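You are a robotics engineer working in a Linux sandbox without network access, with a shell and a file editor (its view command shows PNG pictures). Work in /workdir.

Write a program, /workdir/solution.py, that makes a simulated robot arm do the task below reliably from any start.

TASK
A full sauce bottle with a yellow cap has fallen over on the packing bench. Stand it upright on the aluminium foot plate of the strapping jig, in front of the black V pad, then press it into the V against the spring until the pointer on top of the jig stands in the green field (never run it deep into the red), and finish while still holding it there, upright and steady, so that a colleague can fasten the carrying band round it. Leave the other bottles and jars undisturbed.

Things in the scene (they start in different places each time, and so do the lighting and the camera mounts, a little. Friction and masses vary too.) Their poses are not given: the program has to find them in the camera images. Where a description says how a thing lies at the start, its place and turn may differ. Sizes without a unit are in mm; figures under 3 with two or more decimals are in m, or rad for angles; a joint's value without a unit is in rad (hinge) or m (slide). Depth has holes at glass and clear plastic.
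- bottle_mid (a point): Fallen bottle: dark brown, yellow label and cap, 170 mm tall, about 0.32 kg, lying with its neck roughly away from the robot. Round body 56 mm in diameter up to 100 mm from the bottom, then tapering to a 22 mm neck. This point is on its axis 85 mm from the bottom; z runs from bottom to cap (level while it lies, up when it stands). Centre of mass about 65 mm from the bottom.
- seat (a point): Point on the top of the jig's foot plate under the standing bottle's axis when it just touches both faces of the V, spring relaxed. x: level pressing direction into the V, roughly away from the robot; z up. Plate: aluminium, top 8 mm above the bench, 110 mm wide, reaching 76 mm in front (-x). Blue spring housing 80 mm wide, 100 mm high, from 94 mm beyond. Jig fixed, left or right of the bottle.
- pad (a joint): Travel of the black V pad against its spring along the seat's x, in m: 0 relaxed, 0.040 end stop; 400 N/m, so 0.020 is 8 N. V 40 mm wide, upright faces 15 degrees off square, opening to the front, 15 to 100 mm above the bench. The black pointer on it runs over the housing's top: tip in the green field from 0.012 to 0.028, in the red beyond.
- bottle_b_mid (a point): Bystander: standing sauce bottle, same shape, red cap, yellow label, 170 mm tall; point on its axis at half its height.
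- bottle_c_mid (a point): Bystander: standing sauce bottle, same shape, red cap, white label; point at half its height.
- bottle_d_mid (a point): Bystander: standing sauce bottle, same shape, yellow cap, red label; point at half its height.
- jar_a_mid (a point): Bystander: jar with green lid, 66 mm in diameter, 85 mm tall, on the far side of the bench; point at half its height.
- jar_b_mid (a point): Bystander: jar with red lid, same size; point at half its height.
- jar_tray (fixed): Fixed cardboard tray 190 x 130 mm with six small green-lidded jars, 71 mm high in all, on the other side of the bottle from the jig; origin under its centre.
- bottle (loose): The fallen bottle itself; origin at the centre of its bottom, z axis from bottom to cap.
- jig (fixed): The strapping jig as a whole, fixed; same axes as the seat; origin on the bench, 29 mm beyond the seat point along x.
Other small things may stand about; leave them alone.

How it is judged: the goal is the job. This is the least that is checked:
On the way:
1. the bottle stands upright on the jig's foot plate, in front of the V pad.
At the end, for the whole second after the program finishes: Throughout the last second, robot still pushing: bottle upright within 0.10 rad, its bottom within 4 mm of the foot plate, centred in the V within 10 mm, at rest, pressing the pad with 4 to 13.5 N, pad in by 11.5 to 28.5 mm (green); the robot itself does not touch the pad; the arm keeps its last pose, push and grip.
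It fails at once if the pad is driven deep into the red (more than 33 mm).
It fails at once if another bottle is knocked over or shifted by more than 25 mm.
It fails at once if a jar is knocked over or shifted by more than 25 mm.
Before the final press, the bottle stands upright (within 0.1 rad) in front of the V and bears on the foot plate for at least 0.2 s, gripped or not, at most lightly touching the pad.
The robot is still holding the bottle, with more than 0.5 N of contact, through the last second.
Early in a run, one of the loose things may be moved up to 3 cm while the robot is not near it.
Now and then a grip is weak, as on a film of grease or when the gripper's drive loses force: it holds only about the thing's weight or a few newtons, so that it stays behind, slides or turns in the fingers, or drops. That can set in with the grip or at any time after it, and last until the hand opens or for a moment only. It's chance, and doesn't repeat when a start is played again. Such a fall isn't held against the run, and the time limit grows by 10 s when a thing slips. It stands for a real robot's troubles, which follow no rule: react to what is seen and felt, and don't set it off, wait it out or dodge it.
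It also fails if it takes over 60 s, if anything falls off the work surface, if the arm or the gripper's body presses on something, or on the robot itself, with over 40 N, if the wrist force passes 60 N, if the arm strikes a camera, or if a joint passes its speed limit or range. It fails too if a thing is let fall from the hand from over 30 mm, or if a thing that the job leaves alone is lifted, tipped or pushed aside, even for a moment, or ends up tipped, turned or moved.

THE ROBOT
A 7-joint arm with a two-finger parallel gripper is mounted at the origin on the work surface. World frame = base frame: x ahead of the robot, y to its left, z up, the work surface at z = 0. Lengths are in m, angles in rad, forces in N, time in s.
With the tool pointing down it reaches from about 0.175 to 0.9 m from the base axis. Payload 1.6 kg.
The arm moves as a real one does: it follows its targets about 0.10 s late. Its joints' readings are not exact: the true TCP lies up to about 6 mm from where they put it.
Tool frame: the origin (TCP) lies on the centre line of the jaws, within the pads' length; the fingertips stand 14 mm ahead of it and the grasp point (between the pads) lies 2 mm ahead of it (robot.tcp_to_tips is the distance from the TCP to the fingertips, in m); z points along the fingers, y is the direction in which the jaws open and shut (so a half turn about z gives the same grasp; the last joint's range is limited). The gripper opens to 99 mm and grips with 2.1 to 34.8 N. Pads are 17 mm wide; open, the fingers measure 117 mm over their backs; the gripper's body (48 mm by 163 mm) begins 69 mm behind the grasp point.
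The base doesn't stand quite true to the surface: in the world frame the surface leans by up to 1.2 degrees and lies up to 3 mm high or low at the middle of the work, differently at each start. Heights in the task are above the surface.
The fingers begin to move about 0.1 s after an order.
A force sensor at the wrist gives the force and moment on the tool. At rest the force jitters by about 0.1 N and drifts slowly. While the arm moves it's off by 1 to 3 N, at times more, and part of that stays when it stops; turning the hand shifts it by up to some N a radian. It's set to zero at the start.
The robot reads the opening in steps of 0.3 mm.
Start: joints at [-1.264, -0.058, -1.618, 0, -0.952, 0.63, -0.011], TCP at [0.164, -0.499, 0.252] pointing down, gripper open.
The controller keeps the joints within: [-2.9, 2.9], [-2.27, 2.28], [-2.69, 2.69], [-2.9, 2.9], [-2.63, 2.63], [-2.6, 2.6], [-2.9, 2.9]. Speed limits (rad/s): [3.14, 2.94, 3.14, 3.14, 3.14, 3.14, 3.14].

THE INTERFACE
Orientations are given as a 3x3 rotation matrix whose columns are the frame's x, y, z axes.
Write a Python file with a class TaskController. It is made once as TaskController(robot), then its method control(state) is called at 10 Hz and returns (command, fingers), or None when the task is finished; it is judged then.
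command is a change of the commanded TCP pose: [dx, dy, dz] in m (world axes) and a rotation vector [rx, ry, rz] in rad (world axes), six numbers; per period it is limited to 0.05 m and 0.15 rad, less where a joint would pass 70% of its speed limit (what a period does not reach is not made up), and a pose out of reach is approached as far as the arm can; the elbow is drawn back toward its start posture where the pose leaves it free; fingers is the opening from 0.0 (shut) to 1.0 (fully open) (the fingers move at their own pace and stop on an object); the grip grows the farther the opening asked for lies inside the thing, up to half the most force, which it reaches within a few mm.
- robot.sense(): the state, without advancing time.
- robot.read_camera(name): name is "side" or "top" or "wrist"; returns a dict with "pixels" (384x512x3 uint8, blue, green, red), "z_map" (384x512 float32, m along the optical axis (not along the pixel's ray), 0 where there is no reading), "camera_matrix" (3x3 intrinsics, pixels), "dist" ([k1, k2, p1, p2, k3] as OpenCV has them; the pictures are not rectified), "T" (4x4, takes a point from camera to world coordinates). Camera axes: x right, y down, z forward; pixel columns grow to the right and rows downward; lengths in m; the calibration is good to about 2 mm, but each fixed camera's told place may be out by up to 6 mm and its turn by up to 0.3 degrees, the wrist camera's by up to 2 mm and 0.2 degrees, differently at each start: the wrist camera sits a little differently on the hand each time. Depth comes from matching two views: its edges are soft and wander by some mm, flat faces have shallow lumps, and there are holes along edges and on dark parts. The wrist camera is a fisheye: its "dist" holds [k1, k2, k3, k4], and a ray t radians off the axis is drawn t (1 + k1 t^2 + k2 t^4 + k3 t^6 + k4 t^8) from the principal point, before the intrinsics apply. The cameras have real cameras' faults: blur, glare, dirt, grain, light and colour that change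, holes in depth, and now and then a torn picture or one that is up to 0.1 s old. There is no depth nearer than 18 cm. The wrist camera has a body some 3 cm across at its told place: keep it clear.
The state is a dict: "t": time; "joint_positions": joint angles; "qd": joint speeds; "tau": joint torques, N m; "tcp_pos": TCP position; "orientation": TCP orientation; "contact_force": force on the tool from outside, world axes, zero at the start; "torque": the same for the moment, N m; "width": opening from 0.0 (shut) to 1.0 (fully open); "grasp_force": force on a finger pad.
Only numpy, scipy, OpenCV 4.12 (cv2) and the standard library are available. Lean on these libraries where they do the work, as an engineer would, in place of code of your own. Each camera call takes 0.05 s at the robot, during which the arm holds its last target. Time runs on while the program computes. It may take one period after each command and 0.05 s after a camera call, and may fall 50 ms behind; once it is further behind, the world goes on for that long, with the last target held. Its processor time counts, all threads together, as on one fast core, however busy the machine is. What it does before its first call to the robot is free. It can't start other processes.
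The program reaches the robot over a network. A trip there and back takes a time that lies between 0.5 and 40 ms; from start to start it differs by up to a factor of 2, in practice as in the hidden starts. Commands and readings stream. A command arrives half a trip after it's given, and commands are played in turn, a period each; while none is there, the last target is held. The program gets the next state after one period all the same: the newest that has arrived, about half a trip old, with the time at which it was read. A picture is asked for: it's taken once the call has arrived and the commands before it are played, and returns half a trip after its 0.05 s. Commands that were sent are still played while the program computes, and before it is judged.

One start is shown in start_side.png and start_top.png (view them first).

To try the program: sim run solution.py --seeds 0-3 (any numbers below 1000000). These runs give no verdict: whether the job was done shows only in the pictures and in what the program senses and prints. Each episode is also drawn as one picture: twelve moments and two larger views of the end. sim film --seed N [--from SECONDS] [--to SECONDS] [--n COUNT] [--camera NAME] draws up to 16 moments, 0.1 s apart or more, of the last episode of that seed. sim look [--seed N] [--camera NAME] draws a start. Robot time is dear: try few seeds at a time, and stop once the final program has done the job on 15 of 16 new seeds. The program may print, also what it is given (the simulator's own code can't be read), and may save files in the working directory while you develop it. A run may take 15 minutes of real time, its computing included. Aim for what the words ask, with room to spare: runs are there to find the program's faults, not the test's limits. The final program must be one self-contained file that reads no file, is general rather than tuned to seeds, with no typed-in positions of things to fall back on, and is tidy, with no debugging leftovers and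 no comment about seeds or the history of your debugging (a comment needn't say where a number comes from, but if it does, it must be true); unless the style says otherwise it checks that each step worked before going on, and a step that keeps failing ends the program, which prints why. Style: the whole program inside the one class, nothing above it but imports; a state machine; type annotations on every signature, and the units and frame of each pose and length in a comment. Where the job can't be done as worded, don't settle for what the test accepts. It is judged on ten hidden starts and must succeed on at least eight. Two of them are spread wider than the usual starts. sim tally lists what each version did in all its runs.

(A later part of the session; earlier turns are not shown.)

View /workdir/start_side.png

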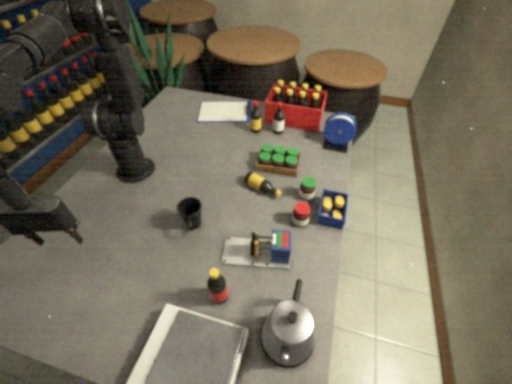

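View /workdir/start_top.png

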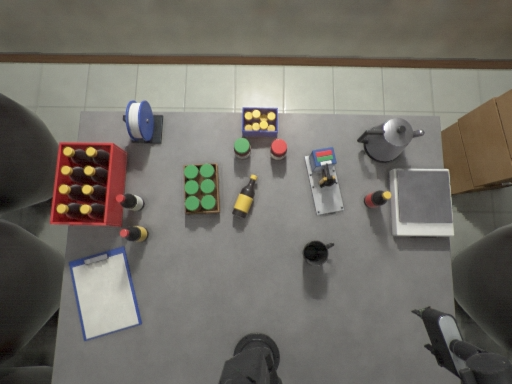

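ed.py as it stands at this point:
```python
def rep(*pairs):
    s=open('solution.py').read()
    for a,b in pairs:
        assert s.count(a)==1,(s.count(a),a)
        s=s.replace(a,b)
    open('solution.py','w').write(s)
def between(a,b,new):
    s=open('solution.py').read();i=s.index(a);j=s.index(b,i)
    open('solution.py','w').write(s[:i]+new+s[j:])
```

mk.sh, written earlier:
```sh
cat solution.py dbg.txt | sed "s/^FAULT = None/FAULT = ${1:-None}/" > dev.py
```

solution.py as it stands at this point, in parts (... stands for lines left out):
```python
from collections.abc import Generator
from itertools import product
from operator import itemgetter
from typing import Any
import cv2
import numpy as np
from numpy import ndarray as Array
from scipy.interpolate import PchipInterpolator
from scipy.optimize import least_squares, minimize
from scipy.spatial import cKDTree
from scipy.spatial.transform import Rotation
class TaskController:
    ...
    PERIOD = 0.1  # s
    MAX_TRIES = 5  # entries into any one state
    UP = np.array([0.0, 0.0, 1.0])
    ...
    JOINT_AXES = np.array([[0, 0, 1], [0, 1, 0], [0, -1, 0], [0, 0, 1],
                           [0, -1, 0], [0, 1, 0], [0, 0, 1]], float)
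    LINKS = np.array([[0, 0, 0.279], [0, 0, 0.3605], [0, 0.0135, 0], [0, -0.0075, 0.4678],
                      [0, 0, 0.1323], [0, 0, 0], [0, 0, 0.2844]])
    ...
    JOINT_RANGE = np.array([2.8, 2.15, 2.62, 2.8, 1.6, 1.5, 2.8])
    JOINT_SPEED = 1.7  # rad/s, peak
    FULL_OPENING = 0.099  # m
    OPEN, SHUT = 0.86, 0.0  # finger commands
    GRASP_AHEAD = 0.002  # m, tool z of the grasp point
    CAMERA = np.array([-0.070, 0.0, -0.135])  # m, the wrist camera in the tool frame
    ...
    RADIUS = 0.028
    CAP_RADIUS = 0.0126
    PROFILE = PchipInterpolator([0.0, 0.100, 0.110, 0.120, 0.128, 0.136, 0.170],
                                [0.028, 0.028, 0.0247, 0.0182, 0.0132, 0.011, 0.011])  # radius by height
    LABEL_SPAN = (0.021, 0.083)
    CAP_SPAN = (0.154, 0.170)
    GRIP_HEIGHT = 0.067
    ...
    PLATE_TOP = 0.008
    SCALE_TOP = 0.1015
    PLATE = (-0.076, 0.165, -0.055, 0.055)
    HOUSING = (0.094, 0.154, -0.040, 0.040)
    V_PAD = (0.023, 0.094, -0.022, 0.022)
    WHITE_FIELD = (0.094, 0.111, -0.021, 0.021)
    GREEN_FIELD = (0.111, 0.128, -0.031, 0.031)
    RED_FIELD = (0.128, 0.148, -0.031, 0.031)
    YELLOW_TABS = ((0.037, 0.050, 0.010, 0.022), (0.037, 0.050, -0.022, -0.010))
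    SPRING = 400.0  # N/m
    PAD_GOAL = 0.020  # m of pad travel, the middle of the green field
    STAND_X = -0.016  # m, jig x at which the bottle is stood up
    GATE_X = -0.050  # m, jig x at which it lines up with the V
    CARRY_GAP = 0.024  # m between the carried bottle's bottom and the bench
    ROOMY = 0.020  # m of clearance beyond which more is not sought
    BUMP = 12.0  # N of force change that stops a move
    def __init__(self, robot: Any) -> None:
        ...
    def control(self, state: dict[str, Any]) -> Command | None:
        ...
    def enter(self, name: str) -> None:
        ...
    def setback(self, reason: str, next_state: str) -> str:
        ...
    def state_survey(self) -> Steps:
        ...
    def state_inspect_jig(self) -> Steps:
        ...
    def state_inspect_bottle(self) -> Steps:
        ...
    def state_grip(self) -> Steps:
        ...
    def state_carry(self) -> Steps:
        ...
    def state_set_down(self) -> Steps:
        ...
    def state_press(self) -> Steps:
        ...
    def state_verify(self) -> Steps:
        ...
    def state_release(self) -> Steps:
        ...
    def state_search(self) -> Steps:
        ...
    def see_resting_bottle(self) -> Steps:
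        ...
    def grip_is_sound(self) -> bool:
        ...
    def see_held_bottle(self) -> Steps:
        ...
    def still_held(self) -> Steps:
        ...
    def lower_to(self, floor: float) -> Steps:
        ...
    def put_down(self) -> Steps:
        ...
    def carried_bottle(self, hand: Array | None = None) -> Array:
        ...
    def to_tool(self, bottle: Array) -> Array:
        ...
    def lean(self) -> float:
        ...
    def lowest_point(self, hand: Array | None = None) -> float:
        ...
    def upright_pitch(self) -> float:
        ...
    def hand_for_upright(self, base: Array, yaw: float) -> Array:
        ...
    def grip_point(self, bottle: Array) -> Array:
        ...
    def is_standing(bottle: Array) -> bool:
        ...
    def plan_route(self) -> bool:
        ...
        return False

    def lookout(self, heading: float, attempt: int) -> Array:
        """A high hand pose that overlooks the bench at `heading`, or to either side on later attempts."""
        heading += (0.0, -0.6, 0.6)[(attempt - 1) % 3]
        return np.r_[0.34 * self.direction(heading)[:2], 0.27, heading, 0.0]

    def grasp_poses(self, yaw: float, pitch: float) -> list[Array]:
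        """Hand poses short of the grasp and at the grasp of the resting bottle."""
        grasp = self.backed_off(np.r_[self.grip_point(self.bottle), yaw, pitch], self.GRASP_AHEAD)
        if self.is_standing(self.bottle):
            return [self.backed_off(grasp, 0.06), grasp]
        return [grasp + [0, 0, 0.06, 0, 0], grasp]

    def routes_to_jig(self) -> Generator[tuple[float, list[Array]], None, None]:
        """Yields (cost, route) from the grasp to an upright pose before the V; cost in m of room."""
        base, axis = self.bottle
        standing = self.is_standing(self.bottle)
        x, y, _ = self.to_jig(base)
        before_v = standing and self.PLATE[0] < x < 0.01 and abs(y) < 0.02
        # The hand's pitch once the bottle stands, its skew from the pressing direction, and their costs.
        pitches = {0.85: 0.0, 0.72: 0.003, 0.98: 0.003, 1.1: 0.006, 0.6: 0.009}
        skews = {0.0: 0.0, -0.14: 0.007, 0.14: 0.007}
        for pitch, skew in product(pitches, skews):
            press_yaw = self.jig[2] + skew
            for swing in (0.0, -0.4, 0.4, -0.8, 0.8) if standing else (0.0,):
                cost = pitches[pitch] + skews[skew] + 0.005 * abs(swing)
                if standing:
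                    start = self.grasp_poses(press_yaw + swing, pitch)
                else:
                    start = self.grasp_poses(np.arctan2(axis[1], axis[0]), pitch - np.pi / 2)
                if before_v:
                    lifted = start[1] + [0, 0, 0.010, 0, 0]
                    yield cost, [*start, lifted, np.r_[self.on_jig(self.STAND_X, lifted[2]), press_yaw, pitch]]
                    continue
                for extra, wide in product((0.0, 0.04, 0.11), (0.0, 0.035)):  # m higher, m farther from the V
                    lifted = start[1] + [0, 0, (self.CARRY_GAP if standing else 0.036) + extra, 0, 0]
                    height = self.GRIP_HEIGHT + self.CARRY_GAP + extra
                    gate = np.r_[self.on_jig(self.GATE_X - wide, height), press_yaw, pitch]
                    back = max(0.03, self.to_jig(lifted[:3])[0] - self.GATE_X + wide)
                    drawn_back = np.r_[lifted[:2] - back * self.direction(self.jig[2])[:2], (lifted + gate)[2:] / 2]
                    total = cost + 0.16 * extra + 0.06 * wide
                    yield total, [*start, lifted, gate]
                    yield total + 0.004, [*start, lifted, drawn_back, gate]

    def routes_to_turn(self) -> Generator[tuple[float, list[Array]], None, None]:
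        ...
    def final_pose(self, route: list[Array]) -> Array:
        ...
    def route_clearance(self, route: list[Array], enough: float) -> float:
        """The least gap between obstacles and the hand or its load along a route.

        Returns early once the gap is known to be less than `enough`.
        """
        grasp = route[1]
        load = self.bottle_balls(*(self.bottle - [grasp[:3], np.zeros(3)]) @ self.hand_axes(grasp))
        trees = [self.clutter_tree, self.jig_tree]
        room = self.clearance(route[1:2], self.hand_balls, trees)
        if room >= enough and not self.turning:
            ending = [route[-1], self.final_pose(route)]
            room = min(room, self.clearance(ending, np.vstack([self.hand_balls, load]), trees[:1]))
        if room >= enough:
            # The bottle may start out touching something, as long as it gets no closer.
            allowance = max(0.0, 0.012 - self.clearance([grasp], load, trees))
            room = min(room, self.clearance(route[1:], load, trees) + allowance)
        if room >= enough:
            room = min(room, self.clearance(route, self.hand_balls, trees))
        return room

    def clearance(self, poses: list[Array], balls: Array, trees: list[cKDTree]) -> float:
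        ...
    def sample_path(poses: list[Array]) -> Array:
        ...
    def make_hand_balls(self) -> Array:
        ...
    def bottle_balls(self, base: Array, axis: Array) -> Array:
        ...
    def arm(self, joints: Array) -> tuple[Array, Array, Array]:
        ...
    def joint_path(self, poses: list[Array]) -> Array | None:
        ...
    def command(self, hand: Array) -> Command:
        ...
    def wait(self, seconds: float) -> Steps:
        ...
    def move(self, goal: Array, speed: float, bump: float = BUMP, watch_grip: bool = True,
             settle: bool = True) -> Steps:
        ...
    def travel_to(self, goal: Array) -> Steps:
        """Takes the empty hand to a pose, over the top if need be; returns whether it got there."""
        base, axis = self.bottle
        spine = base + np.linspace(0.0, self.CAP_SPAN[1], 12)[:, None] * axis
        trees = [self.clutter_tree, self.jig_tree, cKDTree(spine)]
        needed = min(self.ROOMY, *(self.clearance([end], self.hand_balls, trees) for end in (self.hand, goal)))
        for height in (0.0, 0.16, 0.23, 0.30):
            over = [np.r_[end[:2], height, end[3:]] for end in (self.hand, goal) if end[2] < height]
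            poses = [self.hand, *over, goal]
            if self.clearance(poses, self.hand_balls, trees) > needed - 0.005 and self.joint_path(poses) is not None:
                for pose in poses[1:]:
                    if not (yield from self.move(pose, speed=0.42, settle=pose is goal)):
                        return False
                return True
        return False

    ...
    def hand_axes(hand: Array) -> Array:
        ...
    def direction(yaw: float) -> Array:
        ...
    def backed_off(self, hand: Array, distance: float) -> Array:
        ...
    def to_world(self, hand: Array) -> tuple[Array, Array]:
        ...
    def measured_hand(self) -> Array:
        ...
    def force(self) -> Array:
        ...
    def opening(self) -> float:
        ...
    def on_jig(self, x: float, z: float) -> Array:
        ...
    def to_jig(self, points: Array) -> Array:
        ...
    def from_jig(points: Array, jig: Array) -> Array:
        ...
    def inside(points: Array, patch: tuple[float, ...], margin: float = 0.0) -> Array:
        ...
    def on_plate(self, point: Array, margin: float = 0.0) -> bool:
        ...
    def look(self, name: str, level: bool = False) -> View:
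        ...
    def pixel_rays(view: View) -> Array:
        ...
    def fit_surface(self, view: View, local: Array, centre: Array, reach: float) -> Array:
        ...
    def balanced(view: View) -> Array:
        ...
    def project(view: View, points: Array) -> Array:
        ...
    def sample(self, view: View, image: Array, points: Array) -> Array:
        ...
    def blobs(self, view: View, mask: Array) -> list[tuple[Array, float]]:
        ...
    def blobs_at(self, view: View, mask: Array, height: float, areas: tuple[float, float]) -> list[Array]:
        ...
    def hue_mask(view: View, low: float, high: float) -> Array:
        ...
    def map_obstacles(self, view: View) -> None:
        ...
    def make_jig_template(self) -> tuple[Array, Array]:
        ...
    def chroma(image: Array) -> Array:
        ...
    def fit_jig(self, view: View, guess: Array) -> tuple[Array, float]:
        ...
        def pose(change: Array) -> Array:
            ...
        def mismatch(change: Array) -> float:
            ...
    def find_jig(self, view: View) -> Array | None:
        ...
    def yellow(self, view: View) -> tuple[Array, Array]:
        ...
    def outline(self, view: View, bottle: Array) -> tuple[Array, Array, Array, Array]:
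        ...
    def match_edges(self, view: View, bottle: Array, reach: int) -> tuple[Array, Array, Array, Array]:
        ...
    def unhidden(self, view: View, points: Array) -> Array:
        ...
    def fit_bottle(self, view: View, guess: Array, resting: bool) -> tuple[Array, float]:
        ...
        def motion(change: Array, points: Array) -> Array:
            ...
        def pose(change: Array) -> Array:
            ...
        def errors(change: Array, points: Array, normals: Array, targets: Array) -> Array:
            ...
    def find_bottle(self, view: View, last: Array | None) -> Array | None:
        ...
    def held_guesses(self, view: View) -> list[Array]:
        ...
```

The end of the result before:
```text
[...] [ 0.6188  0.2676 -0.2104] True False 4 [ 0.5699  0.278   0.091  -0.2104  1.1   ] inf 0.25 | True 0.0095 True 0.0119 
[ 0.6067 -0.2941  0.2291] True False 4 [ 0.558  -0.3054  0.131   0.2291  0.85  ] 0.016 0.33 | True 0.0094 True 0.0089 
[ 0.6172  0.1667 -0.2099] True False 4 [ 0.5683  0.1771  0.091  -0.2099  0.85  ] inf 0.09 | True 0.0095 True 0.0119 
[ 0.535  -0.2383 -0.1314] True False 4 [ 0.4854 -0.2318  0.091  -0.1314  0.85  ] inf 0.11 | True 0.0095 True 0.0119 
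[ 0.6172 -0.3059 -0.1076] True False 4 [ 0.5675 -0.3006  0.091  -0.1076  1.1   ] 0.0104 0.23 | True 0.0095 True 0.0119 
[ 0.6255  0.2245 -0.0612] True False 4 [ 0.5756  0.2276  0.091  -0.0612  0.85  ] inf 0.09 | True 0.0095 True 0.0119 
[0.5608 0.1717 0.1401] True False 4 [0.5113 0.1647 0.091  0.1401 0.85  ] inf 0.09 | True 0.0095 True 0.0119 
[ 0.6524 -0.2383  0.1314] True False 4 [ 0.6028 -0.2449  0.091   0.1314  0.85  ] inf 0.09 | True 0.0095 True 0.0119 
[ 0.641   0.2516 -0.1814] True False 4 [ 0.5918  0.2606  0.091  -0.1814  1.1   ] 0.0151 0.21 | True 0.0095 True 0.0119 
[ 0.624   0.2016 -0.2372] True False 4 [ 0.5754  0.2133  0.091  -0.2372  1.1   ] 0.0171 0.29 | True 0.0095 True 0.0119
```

```bash
cd /workdir; python3 - <<'E'
from ed import *
rep(('''        base, axis = self.bottle
        standing = self.is_standing(self.bottle)
        x, y, _ = self.to_jig(base)
        before_v = standing and self.PLATE[0] < x < 0.01 and abs(y) < 0.02
''','''        axis, standing = self.bottle[1], self.is_standing(self.bottle)
'''),
('if before_v:','if self.stands_before_v():'),
('''    def grasp_poses(''','''    def stands_before_v(self) -> bool:
        x, y, _ = self.to_jig(self.bottle[0])
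        return self.is_standing(self.bottle) and self.PLATE[0] < x < 0.01 and abs(y) < 0.02

    def grasp_poses('''),
('''            allowance = max(0.0, 0.012 - self.clearance([grasp], load, trees))
            room = min(room, self.clearance(route[1:], load, trees) + allowance)
''','''            avoid = trees[:1] if self.stands_before_v() else trees
            allowance = max(0.0, 0.012 - self.clearance([grasp], load, avoid))
            room = min(room, self.clearance(route[1:], load, avoid) + allowance)
'''))
E
sh mk.sh; sim run dev.py --seeds 1-6 | grep -v -e fitjig -e drawn
```

```text
seed 1: ran (20.46 s, 0.74 s of it while the program computed)
  peaks (forces smoothed over 0.04 s; joint_speed as a share of its limit): {'wrist_N': 8.43, 'joint_speed': 0.49}
  printed:
    /workdir/runs/18674989_481
       jig [ 0.612  -0.307   0.2142]
    [2.9 inspect_bottle] [5.0 grip]    route 4 [ 0.5632 -0.3177  0.131   0.2142  0.85  ] room 0.0167 w 0.0552 gf 17.4 bottle [ 0.5163  0.0549  0.028   0.9589 -0.2835 -0.    ]
    [8.4 carry]    held (array([-0.002 ,  0.0024, -0.0004]), array([ 0.0114, -0.007 , -0.0127]))
       held (array([ 0.0005,  0.0029, -0.005 ]), array([-0.0156, -0.0095,  0.0183]))
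    [12.5 set_down]    held (array([-0.0002,  0.0028, -0.0028]), array([-0.008 , -0.0076,  0.0093]))
    [16.1 press]    base [ 0.0166 -0.0005  0.0062] dF [-7.7326 -0.951   4.0633] q [-0.8401  0.2603 -1.9141  1.0857 -0.6399  0.181  -1.7787]
    [18.4 verify]    held (array([-0.0001,  0.0023, -0.003 ]), array([-0.0109, -0.0031,  0.0127]))
    Holding the bottle in the V with 8.2 N, 18 mm beyond the seat.
       base [ 0.0182 -0.0005  0.0062] dF [-8.2167 -0.7402  4.3474] q [-0.8375  0.2627 -1.9114  1.0858 -0.6391  0.1801 -1.7768]
    [19.0 done] 
seed 2: ran (41.48 s, 0.61 s of it while the program computed)
  peaks (forces smoothed over 0.04 s; joint_speed as a share of its limit): {'wrist_N': 5.08, 'joint_speed': 0.55}
  printed:
    /workdir/runs/18675057_260
       jig [ 0.6164  0.2663 -0.2125]
    [4.1 inspect_bottle] [5.9 grip]    route 4 [ 0.5675  0.2769  0.091  -0.2125  1.1   ] room 0.0103 w 0.0552 gf 17.4 bottle [ 0.57   -0.0208  0.0273  0.9724  0.233  -0.    ]
    [8.9 carry]    held (array([-0.0002,  0.0006,  0.0005]), array([-0.0113, -0.0011,  0.023 ]))
       held (array([-0.0011,  0.0006, -0.0005]), array([-0.0026, -0.0073,  0.0053]))
    [13.1 set_down]    held (array([0.0032, 0.0005, 0.0005]), array([-0.0421, -0.015 ,  0.0953]))
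       held (array([ 0.0049,  0.0004, -0.0002]), array([-0.0582, -0.0152,  0.1406]))
    17.0 s: the bottle does not stand upright in the fingers
    [17.0 release]    held (array([ 0.0046,  0.0004, -0.0001]), array([-0.0538, -0.016 ,  0.1274]))
       jig [ 0.6164  0.2663 -0.2125]
    [21.5 inspect_bottle] 23.5 s: the bottle is not where it was expected
    [23.5 search]    jig [ 0.6164  0.2663 -0.2125]
    [25.4 inspect_bottle] 28.0 s: the bottle is not where it was expected
    [28.0 search]    jig [ 0.6164  0.2663 -0.2125]
    [29.9 inspect_bottle] 32.5 s: the bottle is not where it was expected
    [32.5 search]    jig [ 0.6164  0.2663 -0.2125]
    [35.0 inspect_bottle] 38.1 s: the bottle is not where it was expected
    [38.1 search]    jig [ 0.6164  0.2663 -0.2125]
    [40.1 inspect_bottle] Giving up: the bottle is not where it was expected.
seed 3: ran (25.78 s, 0.68 s of it while the program computed)
  peaks (forces smoothed over 0.04 s; joint_speed as a share of its limit): {'wrist_N': 14.45, 'joint_speed': 0.47}
  printed:
    /workdir/runs/18675218_99
       jig [ 0.603  -0.3334  0.0357]
    [2.7 inspect_bottle] [4.4 grip]    route 4 [ 0.5531 -0.3352  0.091   0.0357  0.85  ] room 1.0000 w 0.0552 gf 12.1 bottle [ 0.4883 -0.096   0.0281  0.996   0.0885 -0.    ]
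    [7.7 carry] 8.0 s: the grip failed or the bottle met something
    [8.0 release]    jig [ 0.603  -0.3334  0.0357]
    [9.8 inspect_bottle] [11.4 grip]    route 4 [ 0.5531 -0.3352  0.091   0.0357  0.85  ] room 1.0000 w 0.0552 gf 17.4 bottle [ 0.4836 -0.04    0.0283  0.9963  0.0854 -0.    ]
    [14.7 carry]    held (array([-0.0015,  0.0006,  0.0022]), array([ 0.0099, -0.0006, -0.0112]))
       held (array([-0.0003,  0.0002, -0.0012]), array([-0.008 ,  0.0013,  0.0093]))
    [18.2 set_down]    held (array([-0.0015, -0.    ,  0.0002]), array([ 0.0069,  0.007 , -0.0077]))
    [21.3 press]    base [ 0.0176 -0.0004  0.0076] dF [-8.5563  1.1319  4.4087] q [-0.8639  0.2183 -2.0003  1.2166 -0.5956  0.103  -1.7977]
    [23.7 verify]    held (array([-0.0014,  0.0002,  0.0008]), array([ 0.003 ,  0.0019, -0.0034]))
    Holding the bottle in the V with 9.1 N, 18 mm beyond the seat.
       base [ 0.0182 -0.0003  0.0076] dF [-9.1767  1.3812  4.5467] q [-0.863   0.2191 -1.9993  1.2165 -0.5955  0.1025 -1.7968]
    [24.3 done] 
seed 4: ran (29.11 s, 0.42 s of it while the program computed)
  peaks (forces smoothed over 0.04 s; joint_speed as a share of its limit): {'wrist_N': 31.07, 'joint_speed': 0.5}
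  printed:
    /workdir/runs/18674989_982
       jig [ 0.6258  0.1659 -0.2104]
    [3.7 inspect_bottle] [5.3 grip]    route 4 [ 0.5769  0.1763  0.091  -0.2104  0.85  ] room 1.0000 w 0.0552 gf 17.4 bottle [ 0.4506 -0.0271  0.0279  0.9997 -0.0255 -0.    ]
    [8.5 carry] 8.8 s: the grip failed or the bottle met something
    [8.8 release]    held (array([-0.0119,  0.0008, -0.0028]), array([-0.2119,  0.0022,  0.3939]))
       jig [ 0.6258  0.1659 -0.2104]
    [11.8 inspect_bottle] 13.2 s: the bottle has moved
       jig [ 0.6258  0.1659 -0.2104]
    [13.2 inspect_bottle] [15.0 grip]    route 4 [ 0.5769  0.1763  0.091  -0.2104  0.85  ] room 0.0199 w 0.0552 gf 17.4 bottle [ 0.4608  0.0514  0.028   0.9992 -0.0387 -0.    ]
    [18.1 carry]    held (array([-0.002 ,  0.0006,  0.0019]), array([ 0.005 , -0.0012, -0.0057]))
       held (array([-0.0012,  0.0005,  0.0008]), array([-0.0037, -0.0057,  0.0043]))
    [21.7 set_down]    held (array([-0.0012,  0.0001,  0.0003]), array([-0.0012,  0.005 ,  0.0014]))
    [24.7 press]    base [ 0.0167 -0.0004  0.0089] dF [-8.4738  1.2567  4.5297] q [ 0.5639  0.0839 -2.1486 -1.2141 -0.5594  0.0375  1.72  ]
    [27.0 verify]    held (array([-0.0017,  0.0002,  0.0008]), array([-0.0012,  0.0046,  0.0014]))
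    Holding the bottle in the V with 8.7 N, 17 mm beyond the seat.
       base [ 0.0173 -0.0004  0.0088] dF [-8.6558  1.0037  5.0884] q [ 0.5629  0.0853 -2.1472 -1.2141 -0.5592  0.0371  1.7192]
    [27.6 done] 
seed 5: ran (18.87 s, 0.43 s of it while the program computed)
  peaks (forces smoothed over 0.04 s; joint_speed as a share of its limit): {'wrist_N': 10.11, 'joint_speed': 0.55}
  printed:
    /workdir/runs/18703665_323
       jig [ 0.62   -0.3087 -0.1192]
    [2.4 inspect_bottle] [4.2 grip]    route 4 [ 0.5703 -0.3028  0.091  -0.1192  1.1   ] room 0.0066 w 0.0552 gf 17.4 bottle [ 0.5802 -0.0263  0.0275  0.9554 -0.2953 -0.    ]
    [7.2 carry]    held (array([-0.0007,  0.    ,  0.0013]), array([-0.0022,  0.0001,  0.0045]))
       held (array([-0.0011,  0.0004,  0.0007]), array([ 0.0053, -0.0024, -0.0102]))
    [11.3 set_down]    held (array([-0.0013,  0.0002,  0.0012]), array([ 0.0058, -0.0005, -0.0113]))
    [14.5 press]    base [0.0166 0.0003 0.007 ] dF [-8.0436  2.7027  3.5902] q [-0.8138  0.2268 -2.2174  1.9545 -0.5759  0.0958 -2.3948]
    [16.8 verify]    held (array([-0.0011,  0.0001,  0.0015]), array([ 0.0009,  0.0035, -0.0017]))
    Holding the bottle in the V with 8.7 N, 18 mm beyond the seat.
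       base [0.0183 0.0003 0.0071] dF [-8.3255  3.4029  4.1474] q [-0.8113  0.23   -2.2136  1.9563 -0.5749  0.0952 -2.3947]
    [17.4 done] 
seed 6: ran (19.85 s, 0.17 s of it while the program computed)
  peaks (forces smoothed over 0.04 s; joint_speed as a share of its limit): {'wrist_N': 9.31, 'joint_speed': 0.49}
  printed:
    /workdir/runs/18720140_124
       jig [ 0.631   0.2232 -0.0586]
    [3.7 inspect_bottle] [5.5 grip]    route 4 [ 0.5811  0.2262  0.091  -0.0586  0.85  ] room 1.0000 w 0.0552 gf 17.4 bottle [ 0.4502 -0.0184  0.0276  0.9879  0.1552 -0.    ]
    [8.6 carry]    held (array([-0.0008,  0.0003,  0.0005]), array([-0.0138, -0.0026,  0.0161]))
       held (array([-0.0008,  0.0001, -0.0009]), array([-0.0077, -0.001 ,  0.0089]))
    [12.4 set_down]    held (array([-0.0006,  0.0002, -0.0015]), array([-0.0105, -0.0007,  0.0122]))
    [15.5 press]    base [ 0.0155 -0.0005  0.007 ] dF [-8.6299  0.0306  3.5959] q [ 0.5964  0.0993 -2.1245 -1.2149 -0.5083 -0.0023  1.6416]
    [17.8 verify]    held (array([-0.001 ,  0.0002, -0.0014]), array([-0.012 , -0.002 ,  0.0139]))
    Holding the bottle in the V with 9.0 N, 17 mm beyond the seat.
       base [ 0.0172 -0.0005  0.0071] dF [-8.9963 -0.5197  4.3088] q [ 0.5942  0.103  -2.1204 -1.2146 -0.5079 -0.0032  1.6398]
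    [18.4 done] 
6 run
```

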